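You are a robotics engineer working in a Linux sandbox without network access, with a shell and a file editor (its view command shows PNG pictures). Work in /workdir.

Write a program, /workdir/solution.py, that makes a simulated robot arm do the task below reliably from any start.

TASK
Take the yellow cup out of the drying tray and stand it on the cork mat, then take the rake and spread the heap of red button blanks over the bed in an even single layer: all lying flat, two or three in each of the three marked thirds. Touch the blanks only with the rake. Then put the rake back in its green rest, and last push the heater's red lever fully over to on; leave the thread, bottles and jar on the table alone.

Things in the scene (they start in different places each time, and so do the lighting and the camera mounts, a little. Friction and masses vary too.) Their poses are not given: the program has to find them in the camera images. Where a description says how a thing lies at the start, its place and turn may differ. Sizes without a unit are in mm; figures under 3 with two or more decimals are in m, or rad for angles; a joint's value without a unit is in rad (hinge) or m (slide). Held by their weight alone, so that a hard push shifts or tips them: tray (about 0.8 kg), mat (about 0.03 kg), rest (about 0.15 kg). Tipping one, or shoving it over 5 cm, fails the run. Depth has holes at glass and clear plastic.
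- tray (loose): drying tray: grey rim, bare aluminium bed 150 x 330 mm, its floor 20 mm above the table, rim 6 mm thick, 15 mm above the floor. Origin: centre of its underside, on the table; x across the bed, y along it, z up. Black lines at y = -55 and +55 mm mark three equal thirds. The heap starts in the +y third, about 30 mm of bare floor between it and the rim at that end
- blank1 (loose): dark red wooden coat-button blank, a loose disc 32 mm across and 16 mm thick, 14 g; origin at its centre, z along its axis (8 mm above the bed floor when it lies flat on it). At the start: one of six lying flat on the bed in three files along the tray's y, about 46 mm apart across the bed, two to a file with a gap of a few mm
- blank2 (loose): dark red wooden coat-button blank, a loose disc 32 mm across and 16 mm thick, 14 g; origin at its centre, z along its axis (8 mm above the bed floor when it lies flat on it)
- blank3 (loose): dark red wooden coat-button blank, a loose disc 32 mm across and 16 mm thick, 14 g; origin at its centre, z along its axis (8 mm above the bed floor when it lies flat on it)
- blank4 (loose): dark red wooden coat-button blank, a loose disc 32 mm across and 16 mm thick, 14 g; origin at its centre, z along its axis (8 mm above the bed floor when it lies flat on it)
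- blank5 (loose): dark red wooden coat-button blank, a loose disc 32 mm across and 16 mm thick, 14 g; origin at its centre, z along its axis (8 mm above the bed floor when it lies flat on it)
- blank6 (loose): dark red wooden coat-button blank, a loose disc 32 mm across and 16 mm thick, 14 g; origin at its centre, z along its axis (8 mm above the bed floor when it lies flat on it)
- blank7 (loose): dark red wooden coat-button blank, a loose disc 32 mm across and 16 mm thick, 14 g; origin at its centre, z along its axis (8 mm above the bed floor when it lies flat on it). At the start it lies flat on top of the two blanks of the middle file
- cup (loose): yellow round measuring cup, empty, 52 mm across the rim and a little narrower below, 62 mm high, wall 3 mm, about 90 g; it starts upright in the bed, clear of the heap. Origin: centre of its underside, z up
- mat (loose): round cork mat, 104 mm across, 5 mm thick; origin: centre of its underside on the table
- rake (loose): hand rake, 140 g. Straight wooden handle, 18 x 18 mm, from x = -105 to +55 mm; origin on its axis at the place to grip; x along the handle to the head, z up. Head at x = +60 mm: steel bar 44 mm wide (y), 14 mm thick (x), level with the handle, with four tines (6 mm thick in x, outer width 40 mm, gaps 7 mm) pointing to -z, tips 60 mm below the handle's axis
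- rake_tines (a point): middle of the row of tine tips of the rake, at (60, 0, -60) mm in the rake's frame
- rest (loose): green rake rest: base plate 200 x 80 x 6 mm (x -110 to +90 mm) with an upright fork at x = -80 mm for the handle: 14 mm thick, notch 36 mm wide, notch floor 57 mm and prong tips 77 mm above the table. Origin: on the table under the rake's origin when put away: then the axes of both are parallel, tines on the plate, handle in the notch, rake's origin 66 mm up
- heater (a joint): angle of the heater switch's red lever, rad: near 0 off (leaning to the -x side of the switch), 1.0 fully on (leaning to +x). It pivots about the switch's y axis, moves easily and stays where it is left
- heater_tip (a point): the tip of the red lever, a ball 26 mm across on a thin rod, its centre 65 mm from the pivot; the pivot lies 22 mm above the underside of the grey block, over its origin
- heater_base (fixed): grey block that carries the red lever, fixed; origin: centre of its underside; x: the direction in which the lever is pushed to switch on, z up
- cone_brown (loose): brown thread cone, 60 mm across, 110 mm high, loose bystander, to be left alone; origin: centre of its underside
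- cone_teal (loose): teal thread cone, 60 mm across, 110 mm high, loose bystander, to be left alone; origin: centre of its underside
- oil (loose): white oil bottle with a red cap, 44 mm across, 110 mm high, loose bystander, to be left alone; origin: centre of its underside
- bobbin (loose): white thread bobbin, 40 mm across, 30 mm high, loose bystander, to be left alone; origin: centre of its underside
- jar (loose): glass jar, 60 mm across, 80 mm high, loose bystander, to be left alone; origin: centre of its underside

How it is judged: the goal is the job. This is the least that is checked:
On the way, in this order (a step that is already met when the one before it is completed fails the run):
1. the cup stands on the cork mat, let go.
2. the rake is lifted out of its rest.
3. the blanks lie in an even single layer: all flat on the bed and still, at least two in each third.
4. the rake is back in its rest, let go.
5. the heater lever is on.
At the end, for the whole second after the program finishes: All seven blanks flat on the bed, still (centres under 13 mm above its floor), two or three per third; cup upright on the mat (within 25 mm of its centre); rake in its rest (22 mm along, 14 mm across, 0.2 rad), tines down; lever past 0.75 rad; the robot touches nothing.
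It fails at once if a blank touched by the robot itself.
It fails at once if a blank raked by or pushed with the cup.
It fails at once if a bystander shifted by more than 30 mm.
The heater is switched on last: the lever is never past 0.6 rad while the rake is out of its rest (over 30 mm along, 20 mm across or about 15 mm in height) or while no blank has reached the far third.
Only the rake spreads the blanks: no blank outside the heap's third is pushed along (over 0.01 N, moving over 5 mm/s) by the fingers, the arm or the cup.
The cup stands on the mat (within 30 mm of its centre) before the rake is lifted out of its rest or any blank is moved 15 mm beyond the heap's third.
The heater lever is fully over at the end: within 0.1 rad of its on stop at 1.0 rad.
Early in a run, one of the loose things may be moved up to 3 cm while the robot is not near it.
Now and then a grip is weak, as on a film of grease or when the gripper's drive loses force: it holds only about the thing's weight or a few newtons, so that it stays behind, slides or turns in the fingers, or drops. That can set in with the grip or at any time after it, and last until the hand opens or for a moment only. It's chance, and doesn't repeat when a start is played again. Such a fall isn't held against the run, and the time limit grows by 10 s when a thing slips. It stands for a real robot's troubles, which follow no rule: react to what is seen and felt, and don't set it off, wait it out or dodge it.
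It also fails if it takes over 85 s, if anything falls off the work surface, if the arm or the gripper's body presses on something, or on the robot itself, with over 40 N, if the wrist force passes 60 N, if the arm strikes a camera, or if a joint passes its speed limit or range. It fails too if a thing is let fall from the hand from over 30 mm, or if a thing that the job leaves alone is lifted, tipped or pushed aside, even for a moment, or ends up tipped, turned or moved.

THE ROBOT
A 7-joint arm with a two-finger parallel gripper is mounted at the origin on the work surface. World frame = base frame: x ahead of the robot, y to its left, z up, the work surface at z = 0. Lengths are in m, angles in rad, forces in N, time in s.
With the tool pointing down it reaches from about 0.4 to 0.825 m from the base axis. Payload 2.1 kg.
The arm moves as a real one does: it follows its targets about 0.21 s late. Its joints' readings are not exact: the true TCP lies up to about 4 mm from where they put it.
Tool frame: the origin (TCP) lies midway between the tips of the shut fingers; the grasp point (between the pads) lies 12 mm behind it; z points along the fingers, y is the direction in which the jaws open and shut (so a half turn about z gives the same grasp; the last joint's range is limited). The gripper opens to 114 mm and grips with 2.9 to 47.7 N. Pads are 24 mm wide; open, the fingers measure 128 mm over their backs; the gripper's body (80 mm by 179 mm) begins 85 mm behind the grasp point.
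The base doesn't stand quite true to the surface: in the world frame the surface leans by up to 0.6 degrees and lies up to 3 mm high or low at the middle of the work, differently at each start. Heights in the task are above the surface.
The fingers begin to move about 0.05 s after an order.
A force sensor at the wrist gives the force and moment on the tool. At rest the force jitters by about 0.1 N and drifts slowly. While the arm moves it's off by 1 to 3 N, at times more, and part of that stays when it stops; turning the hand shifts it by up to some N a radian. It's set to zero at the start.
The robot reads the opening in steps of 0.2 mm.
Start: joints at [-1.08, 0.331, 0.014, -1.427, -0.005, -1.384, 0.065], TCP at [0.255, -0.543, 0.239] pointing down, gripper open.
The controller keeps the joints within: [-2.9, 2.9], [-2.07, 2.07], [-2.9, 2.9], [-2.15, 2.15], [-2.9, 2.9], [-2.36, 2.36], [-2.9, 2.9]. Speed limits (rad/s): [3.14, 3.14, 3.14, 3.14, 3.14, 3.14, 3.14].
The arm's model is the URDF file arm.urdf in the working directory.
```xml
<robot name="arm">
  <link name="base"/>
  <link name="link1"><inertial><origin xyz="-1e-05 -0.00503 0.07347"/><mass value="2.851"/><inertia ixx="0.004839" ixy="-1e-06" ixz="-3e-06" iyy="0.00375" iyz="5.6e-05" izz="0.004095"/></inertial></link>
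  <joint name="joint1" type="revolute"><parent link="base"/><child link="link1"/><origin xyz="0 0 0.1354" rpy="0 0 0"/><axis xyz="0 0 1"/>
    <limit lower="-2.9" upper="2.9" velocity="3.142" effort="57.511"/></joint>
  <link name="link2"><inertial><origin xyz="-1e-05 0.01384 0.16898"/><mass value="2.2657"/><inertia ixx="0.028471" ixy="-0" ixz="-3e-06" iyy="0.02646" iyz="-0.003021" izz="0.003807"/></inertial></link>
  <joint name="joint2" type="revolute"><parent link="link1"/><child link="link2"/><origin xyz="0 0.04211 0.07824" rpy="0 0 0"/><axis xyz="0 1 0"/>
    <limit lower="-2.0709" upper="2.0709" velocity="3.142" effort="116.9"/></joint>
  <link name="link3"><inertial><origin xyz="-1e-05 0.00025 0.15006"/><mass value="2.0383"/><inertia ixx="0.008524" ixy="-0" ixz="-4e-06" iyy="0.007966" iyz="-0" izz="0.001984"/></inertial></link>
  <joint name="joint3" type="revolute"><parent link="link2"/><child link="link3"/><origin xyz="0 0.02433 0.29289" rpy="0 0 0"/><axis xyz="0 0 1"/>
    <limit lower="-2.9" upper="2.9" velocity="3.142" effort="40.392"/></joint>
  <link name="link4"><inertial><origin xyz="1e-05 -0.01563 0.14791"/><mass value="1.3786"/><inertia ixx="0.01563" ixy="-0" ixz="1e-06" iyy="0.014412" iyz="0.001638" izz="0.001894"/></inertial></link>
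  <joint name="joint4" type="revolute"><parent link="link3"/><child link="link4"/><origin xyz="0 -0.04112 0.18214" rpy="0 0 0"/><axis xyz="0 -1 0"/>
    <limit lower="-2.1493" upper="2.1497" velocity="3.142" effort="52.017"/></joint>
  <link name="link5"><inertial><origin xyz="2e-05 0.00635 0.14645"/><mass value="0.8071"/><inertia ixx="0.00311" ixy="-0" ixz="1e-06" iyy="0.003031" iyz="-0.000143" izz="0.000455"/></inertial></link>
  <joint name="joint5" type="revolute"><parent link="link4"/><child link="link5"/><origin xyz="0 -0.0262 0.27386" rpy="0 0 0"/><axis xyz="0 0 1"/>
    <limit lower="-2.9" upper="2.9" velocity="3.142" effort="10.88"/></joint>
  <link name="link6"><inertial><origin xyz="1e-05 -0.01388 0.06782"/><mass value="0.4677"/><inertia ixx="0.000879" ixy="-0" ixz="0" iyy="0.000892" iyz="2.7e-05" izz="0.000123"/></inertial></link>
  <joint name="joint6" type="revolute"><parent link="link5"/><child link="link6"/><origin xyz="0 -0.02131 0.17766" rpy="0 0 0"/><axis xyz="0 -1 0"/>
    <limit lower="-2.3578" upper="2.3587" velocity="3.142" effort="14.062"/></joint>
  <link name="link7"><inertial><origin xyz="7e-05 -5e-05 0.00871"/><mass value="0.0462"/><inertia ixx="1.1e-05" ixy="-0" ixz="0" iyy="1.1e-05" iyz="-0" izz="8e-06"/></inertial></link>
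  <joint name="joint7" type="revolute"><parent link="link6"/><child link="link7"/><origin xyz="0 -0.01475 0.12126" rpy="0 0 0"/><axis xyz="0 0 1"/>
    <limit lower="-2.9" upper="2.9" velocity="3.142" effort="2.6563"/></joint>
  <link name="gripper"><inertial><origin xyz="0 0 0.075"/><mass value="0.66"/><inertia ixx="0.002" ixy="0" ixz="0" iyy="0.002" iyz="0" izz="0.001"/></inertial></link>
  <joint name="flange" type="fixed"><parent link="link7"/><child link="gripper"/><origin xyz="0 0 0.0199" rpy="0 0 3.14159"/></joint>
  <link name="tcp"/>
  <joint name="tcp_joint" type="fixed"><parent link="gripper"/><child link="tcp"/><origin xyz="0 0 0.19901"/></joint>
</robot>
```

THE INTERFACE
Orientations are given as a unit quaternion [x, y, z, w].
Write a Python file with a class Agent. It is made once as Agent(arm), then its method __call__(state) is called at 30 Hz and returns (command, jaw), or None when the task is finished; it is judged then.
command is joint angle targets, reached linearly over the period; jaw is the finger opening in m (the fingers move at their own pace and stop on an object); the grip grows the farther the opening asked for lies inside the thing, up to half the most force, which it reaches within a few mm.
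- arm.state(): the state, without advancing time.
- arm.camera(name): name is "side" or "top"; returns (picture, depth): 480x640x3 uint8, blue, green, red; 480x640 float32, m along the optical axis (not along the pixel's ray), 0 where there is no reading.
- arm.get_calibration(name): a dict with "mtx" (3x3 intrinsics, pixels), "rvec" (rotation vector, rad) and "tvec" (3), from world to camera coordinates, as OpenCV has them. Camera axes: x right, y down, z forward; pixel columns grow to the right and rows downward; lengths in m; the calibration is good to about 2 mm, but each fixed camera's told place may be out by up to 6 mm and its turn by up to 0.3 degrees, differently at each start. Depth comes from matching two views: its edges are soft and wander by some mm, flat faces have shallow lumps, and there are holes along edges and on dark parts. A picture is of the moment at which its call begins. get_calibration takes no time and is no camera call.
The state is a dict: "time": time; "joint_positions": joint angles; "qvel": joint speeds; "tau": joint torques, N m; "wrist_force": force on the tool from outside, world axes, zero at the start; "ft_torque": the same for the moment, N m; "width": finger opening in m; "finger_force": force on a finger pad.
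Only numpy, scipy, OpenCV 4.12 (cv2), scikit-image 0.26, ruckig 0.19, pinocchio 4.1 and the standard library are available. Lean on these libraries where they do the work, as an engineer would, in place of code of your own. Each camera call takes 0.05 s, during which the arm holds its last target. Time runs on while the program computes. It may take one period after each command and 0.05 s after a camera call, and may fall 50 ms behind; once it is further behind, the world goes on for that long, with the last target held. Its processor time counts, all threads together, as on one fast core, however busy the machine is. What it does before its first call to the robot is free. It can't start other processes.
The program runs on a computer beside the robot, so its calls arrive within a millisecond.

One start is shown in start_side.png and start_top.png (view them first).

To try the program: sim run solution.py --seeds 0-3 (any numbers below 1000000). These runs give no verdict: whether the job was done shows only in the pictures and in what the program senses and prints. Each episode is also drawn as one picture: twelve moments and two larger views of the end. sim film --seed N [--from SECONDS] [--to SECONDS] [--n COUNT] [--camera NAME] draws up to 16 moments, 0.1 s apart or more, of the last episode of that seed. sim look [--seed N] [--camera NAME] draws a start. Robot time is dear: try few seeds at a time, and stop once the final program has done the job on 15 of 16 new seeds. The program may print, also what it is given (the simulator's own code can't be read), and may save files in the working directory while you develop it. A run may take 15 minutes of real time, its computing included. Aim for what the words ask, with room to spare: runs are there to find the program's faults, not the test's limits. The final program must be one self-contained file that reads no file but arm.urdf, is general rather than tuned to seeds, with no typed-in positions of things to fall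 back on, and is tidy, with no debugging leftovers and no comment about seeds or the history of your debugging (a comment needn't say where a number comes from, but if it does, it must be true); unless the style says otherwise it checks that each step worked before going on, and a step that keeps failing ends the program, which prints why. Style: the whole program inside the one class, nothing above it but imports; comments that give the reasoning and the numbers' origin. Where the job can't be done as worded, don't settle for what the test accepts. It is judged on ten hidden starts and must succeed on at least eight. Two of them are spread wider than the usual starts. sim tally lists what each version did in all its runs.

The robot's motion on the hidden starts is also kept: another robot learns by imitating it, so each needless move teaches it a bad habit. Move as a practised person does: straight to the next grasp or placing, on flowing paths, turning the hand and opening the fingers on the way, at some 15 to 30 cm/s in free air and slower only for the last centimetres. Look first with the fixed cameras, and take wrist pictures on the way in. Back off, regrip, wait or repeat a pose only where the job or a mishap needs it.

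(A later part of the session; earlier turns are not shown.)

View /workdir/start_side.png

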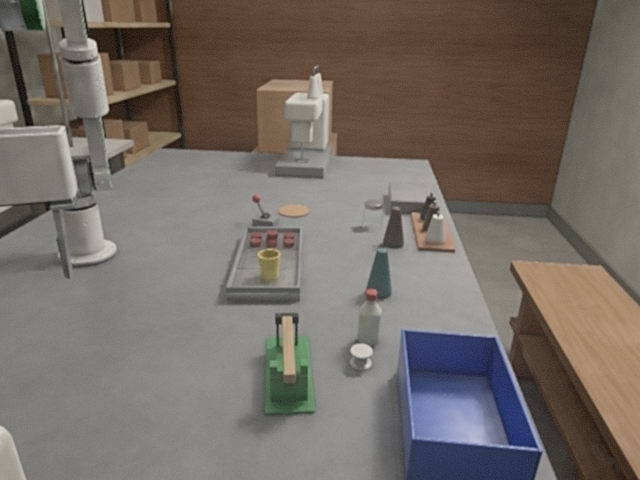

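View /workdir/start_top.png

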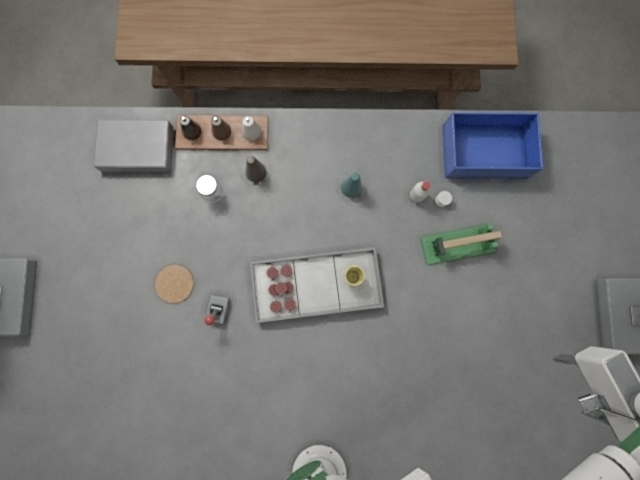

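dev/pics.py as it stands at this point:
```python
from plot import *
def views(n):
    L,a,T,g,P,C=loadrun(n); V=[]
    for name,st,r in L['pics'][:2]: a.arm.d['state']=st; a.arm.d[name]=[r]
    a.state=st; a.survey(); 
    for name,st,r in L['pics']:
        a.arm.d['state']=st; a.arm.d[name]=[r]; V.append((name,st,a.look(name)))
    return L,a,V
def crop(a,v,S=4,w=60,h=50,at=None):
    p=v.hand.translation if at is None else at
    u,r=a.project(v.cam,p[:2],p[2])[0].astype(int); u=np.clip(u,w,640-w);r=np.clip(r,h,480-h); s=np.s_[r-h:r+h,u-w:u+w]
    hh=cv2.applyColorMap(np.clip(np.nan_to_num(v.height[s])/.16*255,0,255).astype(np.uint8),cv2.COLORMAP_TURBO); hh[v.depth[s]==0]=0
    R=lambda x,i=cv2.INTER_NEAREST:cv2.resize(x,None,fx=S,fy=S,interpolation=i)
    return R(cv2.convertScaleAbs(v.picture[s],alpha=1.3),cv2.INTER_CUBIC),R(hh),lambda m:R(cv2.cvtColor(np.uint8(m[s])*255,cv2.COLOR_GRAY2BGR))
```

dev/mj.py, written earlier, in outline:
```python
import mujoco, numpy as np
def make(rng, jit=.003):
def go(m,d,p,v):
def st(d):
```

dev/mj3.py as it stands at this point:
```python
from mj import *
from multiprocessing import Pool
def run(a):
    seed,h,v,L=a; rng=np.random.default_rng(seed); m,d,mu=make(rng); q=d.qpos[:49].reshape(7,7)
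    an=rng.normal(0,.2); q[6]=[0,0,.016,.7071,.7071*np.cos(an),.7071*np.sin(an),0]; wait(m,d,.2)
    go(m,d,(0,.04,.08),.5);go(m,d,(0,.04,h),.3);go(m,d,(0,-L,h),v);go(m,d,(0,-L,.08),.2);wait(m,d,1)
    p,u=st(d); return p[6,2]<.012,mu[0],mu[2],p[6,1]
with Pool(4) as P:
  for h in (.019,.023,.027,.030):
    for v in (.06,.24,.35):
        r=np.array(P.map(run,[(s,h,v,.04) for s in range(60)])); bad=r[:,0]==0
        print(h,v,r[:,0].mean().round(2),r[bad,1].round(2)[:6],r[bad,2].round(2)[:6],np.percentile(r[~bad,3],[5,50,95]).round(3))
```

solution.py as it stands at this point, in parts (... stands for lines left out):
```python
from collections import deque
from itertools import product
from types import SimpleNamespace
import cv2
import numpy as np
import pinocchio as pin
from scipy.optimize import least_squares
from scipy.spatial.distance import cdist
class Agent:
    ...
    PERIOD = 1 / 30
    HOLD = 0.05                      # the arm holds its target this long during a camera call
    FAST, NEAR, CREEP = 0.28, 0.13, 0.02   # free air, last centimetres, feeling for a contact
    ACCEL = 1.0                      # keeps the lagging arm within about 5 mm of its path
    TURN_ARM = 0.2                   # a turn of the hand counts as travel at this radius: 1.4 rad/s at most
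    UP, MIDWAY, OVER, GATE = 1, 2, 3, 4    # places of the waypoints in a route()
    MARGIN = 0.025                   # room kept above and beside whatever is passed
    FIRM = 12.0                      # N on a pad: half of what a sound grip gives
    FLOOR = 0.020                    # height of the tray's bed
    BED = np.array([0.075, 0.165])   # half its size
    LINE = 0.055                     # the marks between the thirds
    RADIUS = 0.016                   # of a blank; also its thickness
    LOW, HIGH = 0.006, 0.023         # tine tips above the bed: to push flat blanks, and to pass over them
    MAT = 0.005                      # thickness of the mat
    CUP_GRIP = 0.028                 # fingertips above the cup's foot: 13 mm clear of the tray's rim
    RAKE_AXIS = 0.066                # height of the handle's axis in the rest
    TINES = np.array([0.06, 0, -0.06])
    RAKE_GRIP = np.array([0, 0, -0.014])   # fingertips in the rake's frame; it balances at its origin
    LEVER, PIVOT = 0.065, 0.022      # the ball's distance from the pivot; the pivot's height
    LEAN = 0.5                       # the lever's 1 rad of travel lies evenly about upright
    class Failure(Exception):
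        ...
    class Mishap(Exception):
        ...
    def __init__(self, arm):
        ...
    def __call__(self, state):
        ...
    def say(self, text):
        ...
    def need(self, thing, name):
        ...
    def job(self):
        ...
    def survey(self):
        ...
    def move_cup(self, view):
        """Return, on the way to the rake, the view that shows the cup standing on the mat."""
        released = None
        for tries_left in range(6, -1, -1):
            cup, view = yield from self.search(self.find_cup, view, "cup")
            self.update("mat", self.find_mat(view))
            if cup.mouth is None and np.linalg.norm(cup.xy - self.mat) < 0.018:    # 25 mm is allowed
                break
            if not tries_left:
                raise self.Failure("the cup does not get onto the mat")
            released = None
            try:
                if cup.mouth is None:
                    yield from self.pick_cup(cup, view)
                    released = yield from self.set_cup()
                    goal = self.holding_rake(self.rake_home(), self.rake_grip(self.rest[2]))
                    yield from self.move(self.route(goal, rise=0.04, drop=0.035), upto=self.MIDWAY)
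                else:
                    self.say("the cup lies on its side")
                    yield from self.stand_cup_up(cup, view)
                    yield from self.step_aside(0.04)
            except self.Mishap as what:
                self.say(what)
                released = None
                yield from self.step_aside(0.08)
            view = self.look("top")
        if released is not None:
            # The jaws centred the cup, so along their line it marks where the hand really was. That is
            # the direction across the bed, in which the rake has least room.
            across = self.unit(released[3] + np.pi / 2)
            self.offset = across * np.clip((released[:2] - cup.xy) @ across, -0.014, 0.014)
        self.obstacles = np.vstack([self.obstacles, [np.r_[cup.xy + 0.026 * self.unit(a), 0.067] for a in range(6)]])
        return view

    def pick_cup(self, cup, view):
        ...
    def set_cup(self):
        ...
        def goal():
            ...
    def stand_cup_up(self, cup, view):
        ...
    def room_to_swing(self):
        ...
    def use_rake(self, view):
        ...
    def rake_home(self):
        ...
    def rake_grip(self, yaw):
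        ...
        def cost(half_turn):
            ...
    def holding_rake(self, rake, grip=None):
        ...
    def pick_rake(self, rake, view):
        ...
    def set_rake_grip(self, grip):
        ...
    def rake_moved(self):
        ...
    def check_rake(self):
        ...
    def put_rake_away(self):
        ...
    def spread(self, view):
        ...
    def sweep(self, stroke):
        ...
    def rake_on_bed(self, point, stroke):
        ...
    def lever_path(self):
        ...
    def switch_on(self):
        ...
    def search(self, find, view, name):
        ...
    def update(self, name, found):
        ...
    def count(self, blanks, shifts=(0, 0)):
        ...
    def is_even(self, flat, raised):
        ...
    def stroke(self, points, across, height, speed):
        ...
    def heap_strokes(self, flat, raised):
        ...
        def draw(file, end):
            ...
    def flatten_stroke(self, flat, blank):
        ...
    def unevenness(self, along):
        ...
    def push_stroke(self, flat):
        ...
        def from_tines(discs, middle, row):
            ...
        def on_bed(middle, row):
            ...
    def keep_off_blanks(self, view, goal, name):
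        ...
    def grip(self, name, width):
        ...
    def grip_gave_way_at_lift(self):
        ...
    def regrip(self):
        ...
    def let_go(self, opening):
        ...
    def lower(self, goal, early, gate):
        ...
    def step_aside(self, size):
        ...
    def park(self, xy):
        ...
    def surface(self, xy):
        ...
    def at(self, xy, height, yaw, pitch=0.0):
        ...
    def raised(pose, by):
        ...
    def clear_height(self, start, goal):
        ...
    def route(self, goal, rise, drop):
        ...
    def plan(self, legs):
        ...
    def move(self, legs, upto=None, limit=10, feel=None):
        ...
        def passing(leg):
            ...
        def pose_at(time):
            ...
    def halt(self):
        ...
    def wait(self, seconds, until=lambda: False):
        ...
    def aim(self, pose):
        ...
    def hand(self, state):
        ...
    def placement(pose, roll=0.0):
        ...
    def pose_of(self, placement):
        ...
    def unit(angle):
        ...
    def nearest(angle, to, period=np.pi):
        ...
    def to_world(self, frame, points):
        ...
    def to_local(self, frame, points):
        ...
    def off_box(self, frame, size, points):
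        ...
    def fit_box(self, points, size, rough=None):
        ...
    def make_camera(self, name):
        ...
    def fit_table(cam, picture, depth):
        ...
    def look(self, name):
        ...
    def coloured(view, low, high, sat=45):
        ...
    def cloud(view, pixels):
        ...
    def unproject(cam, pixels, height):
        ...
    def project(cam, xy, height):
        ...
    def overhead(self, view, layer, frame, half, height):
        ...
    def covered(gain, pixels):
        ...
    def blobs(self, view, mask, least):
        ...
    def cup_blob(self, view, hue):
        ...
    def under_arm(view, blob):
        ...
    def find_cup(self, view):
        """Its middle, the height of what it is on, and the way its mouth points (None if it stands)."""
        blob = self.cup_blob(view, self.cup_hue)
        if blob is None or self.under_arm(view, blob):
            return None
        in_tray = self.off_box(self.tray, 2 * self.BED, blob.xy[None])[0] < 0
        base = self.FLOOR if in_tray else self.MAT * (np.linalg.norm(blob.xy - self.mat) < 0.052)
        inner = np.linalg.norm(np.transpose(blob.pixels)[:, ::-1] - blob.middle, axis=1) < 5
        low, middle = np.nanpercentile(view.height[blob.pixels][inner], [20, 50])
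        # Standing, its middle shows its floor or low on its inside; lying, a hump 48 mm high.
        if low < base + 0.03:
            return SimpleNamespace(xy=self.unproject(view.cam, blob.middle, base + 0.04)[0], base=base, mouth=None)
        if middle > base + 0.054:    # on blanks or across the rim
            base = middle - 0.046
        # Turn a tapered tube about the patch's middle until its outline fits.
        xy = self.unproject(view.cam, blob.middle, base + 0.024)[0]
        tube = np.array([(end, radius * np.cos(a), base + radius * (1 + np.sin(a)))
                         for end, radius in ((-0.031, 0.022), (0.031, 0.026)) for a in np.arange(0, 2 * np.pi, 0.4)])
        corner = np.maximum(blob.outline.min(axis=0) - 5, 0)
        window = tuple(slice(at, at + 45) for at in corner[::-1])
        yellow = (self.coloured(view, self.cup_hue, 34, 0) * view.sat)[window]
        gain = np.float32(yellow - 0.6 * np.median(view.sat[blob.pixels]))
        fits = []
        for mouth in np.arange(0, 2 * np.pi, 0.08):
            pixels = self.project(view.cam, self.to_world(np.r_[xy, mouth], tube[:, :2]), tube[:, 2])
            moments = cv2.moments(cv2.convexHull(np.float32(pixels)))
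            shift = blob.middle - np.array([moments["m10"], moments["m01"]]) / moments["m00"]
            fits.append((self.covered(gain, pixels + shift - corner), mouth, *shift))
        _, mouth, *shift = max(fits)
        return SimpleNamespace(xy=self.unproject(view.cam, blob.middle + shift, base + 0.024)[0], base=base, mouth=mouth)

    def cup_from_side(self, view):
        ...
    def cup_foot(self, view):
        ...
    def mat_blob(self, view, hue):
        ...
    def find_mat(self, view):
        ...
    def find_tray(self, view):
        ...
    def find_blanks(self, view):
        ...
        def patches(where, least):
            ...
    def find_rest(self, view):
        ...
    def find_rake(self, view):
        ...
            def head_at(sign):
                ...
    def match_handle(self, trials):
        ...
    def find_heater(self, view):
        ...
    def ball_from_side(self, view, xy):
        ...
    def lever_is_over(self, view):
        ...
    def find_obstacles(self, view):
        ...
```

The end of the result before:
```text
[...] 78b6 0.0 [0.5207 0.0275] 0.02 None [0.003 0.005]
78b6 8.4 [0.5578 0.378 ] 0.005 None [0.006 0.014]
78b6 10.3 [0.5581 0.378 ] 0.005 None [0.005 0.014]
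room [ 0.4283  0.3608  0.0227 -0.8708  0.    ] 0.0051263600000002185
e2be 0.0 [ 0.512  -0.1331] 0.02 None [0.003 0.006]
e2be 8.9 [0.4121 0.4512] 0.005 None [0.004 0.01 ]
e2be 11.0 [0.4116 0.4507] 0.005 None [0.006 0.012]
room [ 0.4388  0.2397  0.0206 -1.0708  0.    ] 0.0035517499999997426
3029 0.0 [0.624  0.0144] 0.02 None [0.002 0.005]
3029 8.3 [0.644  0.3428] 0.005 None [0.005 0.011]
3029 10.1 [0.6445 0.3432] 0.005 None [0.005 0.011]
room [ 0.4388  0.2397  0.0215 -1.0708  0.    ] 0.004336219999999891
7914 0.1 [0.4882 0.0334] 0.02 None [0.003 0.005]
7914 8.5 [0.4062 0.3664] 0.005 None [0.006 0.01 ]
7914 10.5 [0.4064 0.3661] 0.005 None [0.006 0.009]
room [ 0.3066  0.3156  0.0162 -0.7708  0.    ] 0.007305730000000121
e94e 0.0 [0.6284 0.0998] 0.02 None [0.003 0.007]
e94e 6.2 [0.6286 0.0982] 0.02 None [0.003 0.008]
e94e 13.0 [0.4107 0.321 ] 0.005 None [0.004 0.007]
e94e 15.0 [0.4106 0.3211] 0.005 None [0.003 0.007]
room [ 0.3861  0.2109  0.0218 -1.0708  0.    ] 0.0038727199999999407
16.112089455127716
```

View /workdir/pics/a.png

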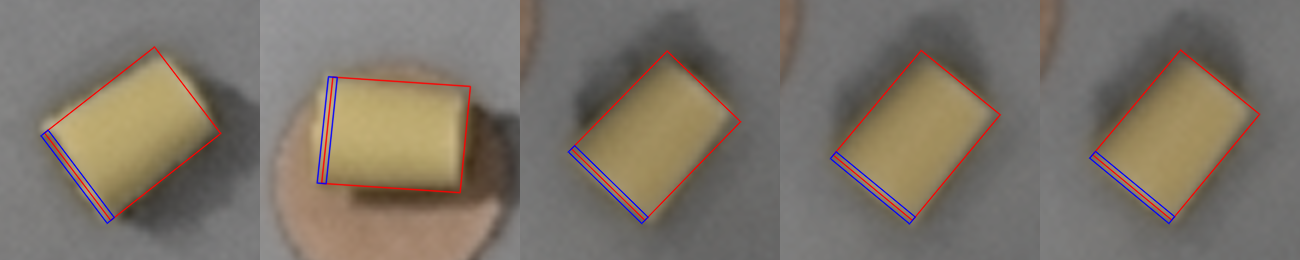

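```bash
cd /workdir; cat > dev/t12.py <<'E'
from pics import *
T=[]
for n in sys.argv[1:]:
    L,a,V=views(n); _,_,Tm,g,P,C=loadrun(n); w=g('width'); ff=g('finger_force')
    held=(abs(w-.049)<.003)&(ff>10); i=np.nonzero(held)[0][-1]; j=np.nonzero(held&(Tm>Tm[i]-3.4))[0][0]
    v=[v for name,st,v in V if name=='top' and st['time']>Tm[i]+1][0]
    a.mat=P[i,:2]; a.update('mat',a.find_mat(v)); b=a.cup_blob(v,a.cup_hue); c=a.find_cup(v)
    # rim circle fit on far side outline
    pts=a.unproject(v.cam,b.outline,.067); out=c.xy-v.cam.centre[:2]; out/=np.linalg.norm(out)
    from scipy.optimize import least_squares
    far=(pts-pts.mean(0))@out>0
    f=least_squares(lambda p:np.linalg.norm(pts[far]-p[:2],axis=1)-p[2],np.r_[c.xy,.026]).x
    print(n,'split',a.cup_hue,'rel',P[i,:2],'seen-rel',((c.xy-P[i,:2])*1000).round(1),'rim',((f[:2]-P[i,:2])*1000).round(1),f[2].round(4),'pick err',((a.find_cup(V[0][2]).xy-P[j,:2])*1000).round(1),'mat-rel',((a.mat-P[i,:2])*1000).round(1))
    S=8;im=cv2.resize(cv2.convertScaleAbs(v.picture,alpha=1.3),None,fx=S,fy=S,interpolation=cv2.INTER_CUBIC); cv2.polylines(im,[np.int32((b.outline+.5)*S)],True,(255,0,0)); circ(a,v,im,c.xy,.026,.067,(0,0,255),S); circ(a,v,im,c.xy,.022,.005,(0,0,255),S)
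    u,r=(b.middle*S).astype(int);T.append(im[r-170:r+170,u-170:u+170])
cv2.imwrite('pics/a.png',np.vstack([np.hstack(T[:4]),np.hstack(T[4:8])]))
E
python3 dev/t12.py 0537 b185 78b6 e2be 3029 7914 e94e 0537
```

View /workdir/pics/a.png

```text
0537 split 17.5 rel [0.5224 0.4602] seen-rel [3.1 1.5] rim [ 2.4 -0.1] 0.0259 pick err [  28.3 -394.6] mat-rel [-0.4  1.1]
b185 split 17.5 rel [0.5025 0.3851] seen-rel [-1.6  6.3] rim [-1.4  3.1] 0.0282 pick err [0.3 0. ] mat-rel [-0.6  0. ]
78b6 split 19.0 rel [0.558  0.3723] seen-rel [-0.1  5.6] rim [-0.4  3.9] 0.0269 pick err [0.3 0.1] mat-rel [-0.3 -0.4]
e2be split 19.5 rel [0.4095 0.4415] seen-rel [2.7 9.7] rim [4.1 6.5] 0.0276 pick err [1.9 0.1] mat-rel [-0.3 -1.1]
3029 split 16.5 rel [0.6322 0.3343] seen-rel [11.7  8.5] rim [9.3 5.3] 0.0273 pick err [-0.   0.8] mat-rel [-0.2 -1. ]
7914 split 16.5 rel [0.4055 0.3601] seen-rel [0.7 6.4] rim [1.  5.2] 0.0258 pick err [2.  0.3] mat-rel [-0.7  0.5]
e94e split 21.0 rel [0.4116 0.3157] seen-rel [-0.9  5.3] rim [-1.4  1.3] 0.0253 pick err [-0.4  1.7] mat-rel [-0.9  0.7]
0537 split 17.5 rel [0.5224 0.4602] seen-rel [3.1 1.5] rim [ 2.4 -0.1] 0.0259 pick err [  28.3 -394.6] mat-rel [-0.4  1.1]
```

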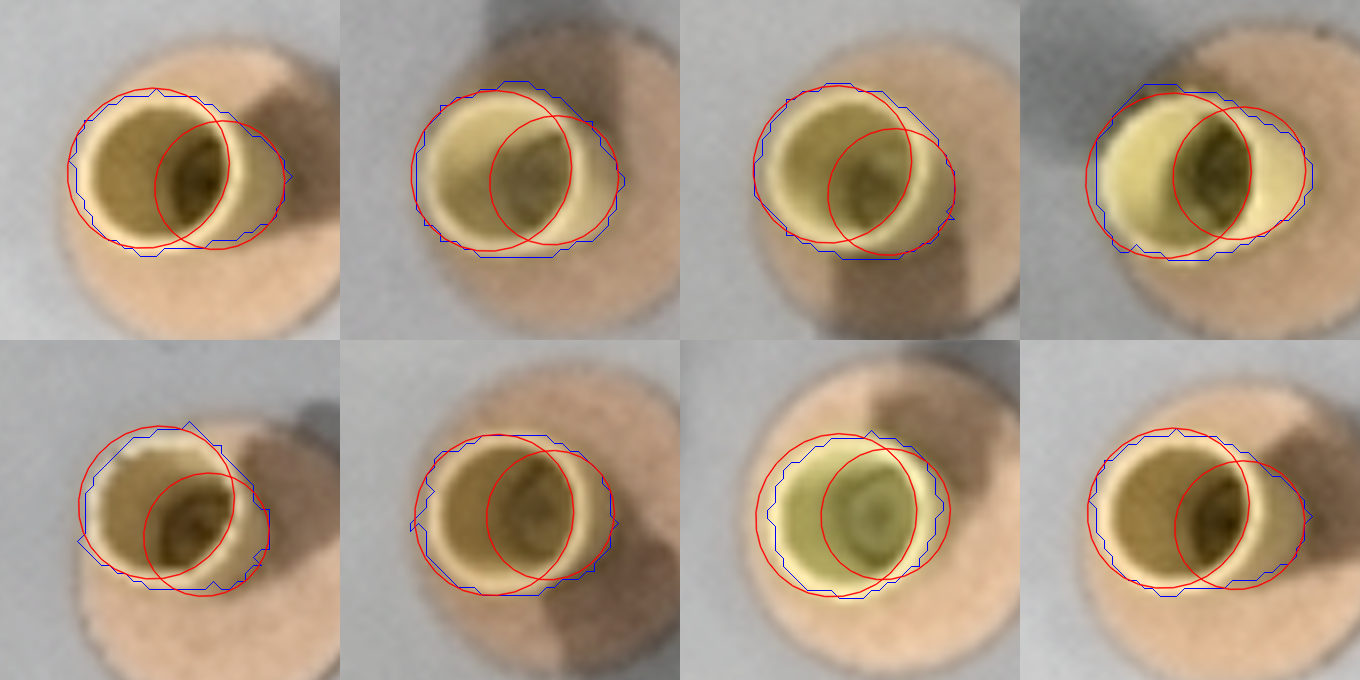

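```bash
cd /workdir; sed -i 's/blob.middle, base + 0.04)\[0\]/blob.middle, base + 0.043)[0]/; s/self.mat) < 0.018:    # 25 mm is allowed/self.mat) < 0.02:    # 25 mm is allowed/' solution.py
mk(){ (cat solution.py dev/logtail.py; echo "$1"; cat dev/inject.py) > dev/faulty.py; }
mk "FAULTS={'04b7':[('cup',.9,.06),('rake',.9,.02)],'a9ea':[('cup',1.7,.3)],'b185':[('cup',1.25,.3)]}; SLOW={'a9ea':.06,'04b7':.07,'b185':.05}"
sim run dev/faulty.py --seeds 2; sim run dev/faulty.py --seeds 4;  sim run dev/faulty.py --seeds 6
```

```text
seed 2: ran (60.1 s, 0.55 s of it while the program computed)
  peaks (forces smoothed over 0.04 s; joint_speed as a share of its limit): {'wrist_N': 9.77, 'joint_speed': 0.33}
  printed:
    log 04b7
    4.3 INJECT ('cup', 0.9, 0.06)
    4.5 s: the cup has slipped out of the fingers
    6.2 s: the cup lies on its side
    27.6 INJECT ('rake', 0.9, 0.02)
    27.8 s: the rake has slipped out of the fingers
    50.1 s: blanks per third: [2, 3, 2]
    58.2 s: done
seed 2 drawn, picture: /workdir/pics/film_24_2.png
1 run
seed 4: ran (68.66 s, 0.72 s of it while the program computed)
  peaks (forces smoothed over 0.04 s; joint_speed as a share of its limit): {'wrist_N': 5.47, 'joint_speed': 0.33}
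  printed:
    log a9ea
    5.1 INJECT ('cup', 1.7, 0.3)
    5.6 s: the cup has slipped out of the fingers
    7.4 s: the cup lies on its side
    39.8 s: touching up: [2, 2, 2] flat per third, 1 not flat
    44.7 s: touching up: [2, 2, 2] flat per third, 1 not flat
    49.1 s: touching up: [2, 2, 2] flat per third, 1 not flat
    53.1 s: touching up: [2, 2, 2] flat per third, 1 not flat
    57.5 s: touching up: [2, 2, 2] flat per third, 1 not flat
    62.3 s: touching up: [2, 2, 2] flat per third, 1 not flat
    66.6 s: stopped: the blanks do not come to lie even
seed 4 drawn, picture: /workdir/pics/film_25_4.png
1 run
seed 6: ran (55.18 s, 0.46 s of it while the program computed)
  peaks (forces smoothed over 0.04 s; joint_speed as a share of its limit): {'wrist_N': 8.26, 'joint_speed': 0.33}
  printed:
    log b185
    4.7 INJECT ('cup', 1.25, 0.3)
    5.2 s: the cup has slipped out of the fingers
    8.3 s: the cup lies on its side
    21.4 s: the cup has been moved
    41.4 s: touching up: [2, 2, 2] flat per third, 1 not flat
    46.2 s: blanks per third: [2, 3, 2]
    53.4 s: done
seed 6 drawn, picture: /workdir/pics/film_26_6.png
1 run
```

```bash
cd /workdir; cat > dev/t13.py <<'E'
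from pics import *
T=[]
for n in sys.argv[2:]:
    L,a,V=views(n)
    for name,st,v in V:
        if name=='top' and st['time']>float(sys.argv[1]) and abs(st['width']-.018)<.002:
            a.update('tray',a.find_tray(v)); B,R=a.find_blanks(v); print(n,round(st['time'],1),a.tray,(B*1000).round().tolist(),[(r.xy,r.axle) for r in R])
            f=np.r_[a.tray[:2],a.tray[2]+np.pi]; half=a.BED+.01
            im=np.dstack([a.overhead(v,v.picture[...,c],f,half,.03) for c in range(3)]); im=cv2.convertScaleAbs(im,alpha=1.3)
            h=a.overhead(v,np.nan_to_num(v.height),f,half,.03); h=cv2.applyColorMap(np.uint8(np.clip((h-.015)/.045*255,0,255)),cv2.COLORMAP_TURBO)
            for r in R: cv2.circle(im,np.int32((half-r.xy)[::-1]*1000),20,(0,255,0))
            T.append(np.hstack([im,h]))
T+=[T[0]*0]*(-len(T)%2)
cv2.imwrite('pics/a.png',cv2.resize(np.vstack([np.hstack(T[i:i+2]) for i in range(0,len(T),2)]),None,fx=1.35,fy=1.35))
E
python3 dev/t13.py 33 a9ea b185; sim film --seed 6 --from 4.8 --to 24 --n 16 --camera side
```

View /workdir/pics/a.png

View /workdir/pics/part_6_6.png

```text
a9ea 39.8 [ 0.5937 -0.0987  6.1147] [[-45.0, -18.0], [-44.0, 14.0], [2.0, 81.0], [1.0, 115.0], [29.0, -87.0], [58.0, -97.0]] [(array([-0.0057,  0.04  ]), None)]
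a9ea 44.7 [ 0.5934 -0.0975  6.1087] [[-46.0, -21.0], [-44.0, 12.0], [2.0, 80.0], [1.0, 115.0], [30.0, -87.0], [59.0, -98.0]] [(array([-0.0083, -0.0303]), None)]
a9ea 49.1 [ 0.5919 -0.0974  6.1159] [[-45.0, -20.0], [-42.0, 13.0], [5.0, 80.0], [3.0, 114.0], [31.0, -88.0], [60.0, -98.0]] [(array([-0.0069, -0.1009]), None)]
a9ea 53.1 [ 0.5923 -0.0972  6.1152] [[-45.0, -21.0], [-43.0, 13.0], [4.0, 80.0], [3.0, 114.0], [31.0, -88.0], [60.0, -99.0]] [(array([-0.0067, -0.0395]), array([-0.0239, -0.9997]))]
a9ea 57.5 [ 0.5927 -0.098   6.1078] [[-45.0, -20.0], [-43.0, 13.0], [1.0, 115.0], [3.0, 80.0], [31.0, -87.0], [60.0, -97.0]] [(array([-0.0075,  0.0235]), None)]
a9ea 62.3 [ 0.5931 -0.0987  6.1043] [[-48.0, -22.0], [-44.0, 13.0], [2.0, 81.0], [0.0, 115.0], [31.0, -86.0], [60.0, -97.0]] [(array([-0.0095, -0.0466]), None)]
a9ea 66.6 [ 0.5927 -0.0973  6.1145] [[-48.0, -22.0], [-43.0, 13.0], [4.0, 80.0], [2.0, 114.0], [30.0, -88.0], [60.0, -99.0]] [(array([-0.0094, -0.1193]), None)]
b185 41.4 [ 0.5879 -0.0519  6.236 ] [[-57.0, -94.0], [-2.0, 115.0], [-2.0, 77.0], [43.0, 16.0], [54.0, -13.0], [-29.0, -86.0]] [(array([0.0021, 0.0349]), array([ 0.1516, -0.9884]))]
b185 46.2 [ 0.5879 -0.0518  6.2371] [[-2.0, 77.0], [-2.0, 114.0], [0.0, -1.0], [43.0, 15.0], [-57.0, -94.0], [54.0, -13.0], [-29.0, -86.0]] []
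picture: /workdir/pics/part_6_6.png
```

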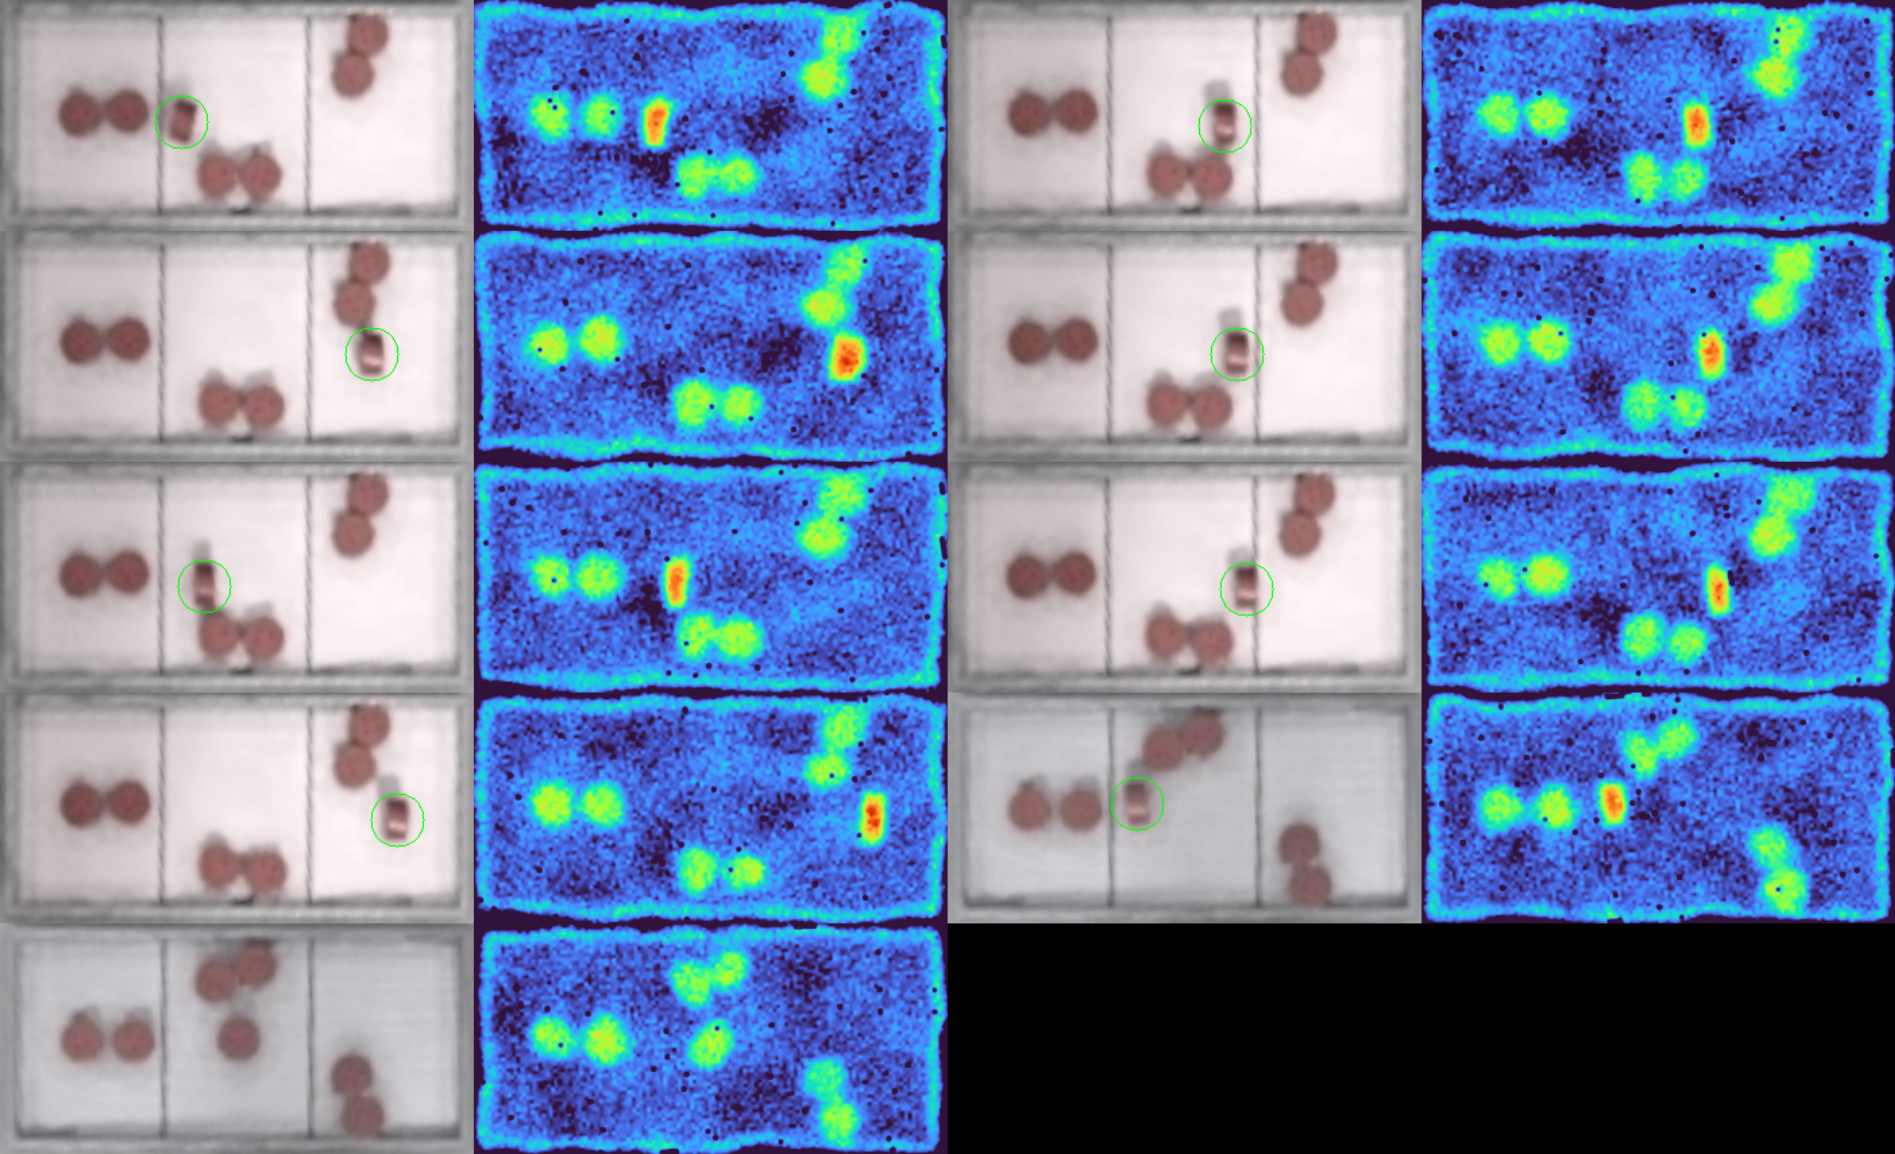

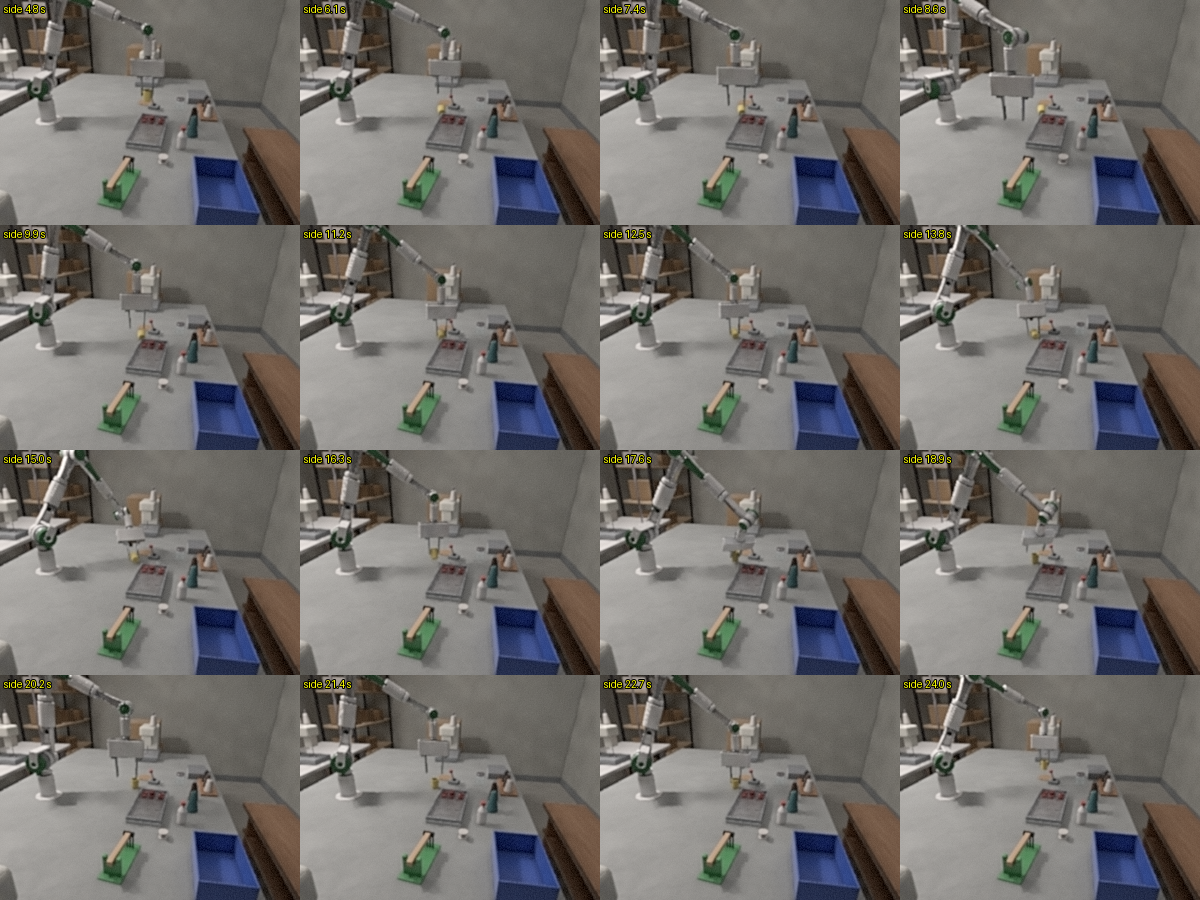

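```bash
cd /workdir/dev; cat > mj3.py <<'E'
from mj import *
from multiprocessing import Pool
def run(a):
    seed,h,v,sl,lo,hi=a; rng=np.random.default_rng(seed); m,d,mu=make(rng); q=d.qpos[:49].reshape(7,7)
    mf=rng.uniform(lo,hi); m.geom_friction[:5,0]=mf
    an=rng.normal(0,.15); q[6]=[0,0,.016,.7071,.7071*np.cos(an),.7071*np.sin(an),0]; q[:6,1]+=.0; wait(m,d,.2)
    ez=rng.normal(0,.0015); ey=rng.normal(0,.003); z=lambda y:max(h+ez+sl*(.011-y),.019) if sl>=0 else h+ez+sl*(.011-y)
    x=rng.normal(0,.003)
    go(m,d,(x,.05+ey,.08),.5);go(m,d,(x,.05+ey,z(.05)),.3)
    for y in (.03,.02,.01,0,-.015,-.03): go(m,d,(x,y+ey,max(z(y),.019)),v)
    go(m,d,(x,-.03,.08),.2);wait(m,d,1)
    p,u=st(d); return p[6,2]<.012,mf,mu[2],p[6,1]
with Pool(4) as P:
  for h,sl in ((.024,0),(.027,0),(.029,0),(.023,.3),(.026,.2),(.024,.15),(.027,.1)):
    o=[]
    for v in (.2,.3,.4):
      for lo,hi in ((.15,.3),(.3,.6)):
        r=np.array(P.map(run,[(s,h,v,sl,lo,hi) for s in range(48)])); o.append(r[:,0].mean().round(2))
    print(h,sl,np.array(o).reshape(3,2).tolist())
E
python3 mj3.py
```

```text
0.024 0 [[0.1, 0.88], [0.21, 0.9], [0.35, 0.92]]
0.027 0 [[0.44, 0.96], [0.69, 0.9], [0.71, 0.85]]
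0.029 0 [[0.58, 0.94], [0.67, 0.85], [0.73, 0.85]]
0.023 0.3 [[0.46, 1.0], [0.73, 0.94], [0.88, 0.83]]
0.026 0.2 [[0.52, 0.96], [0.81, 0.9], [0.85, 0.83]]
0.024 0.15 [[0.23, 1.0], [0.4, 0.88], [0.58, 0.9]]
0.027 0.1 [[0.58, 0.96], [0.79, 0.88], [0.77, 0.83]]
```

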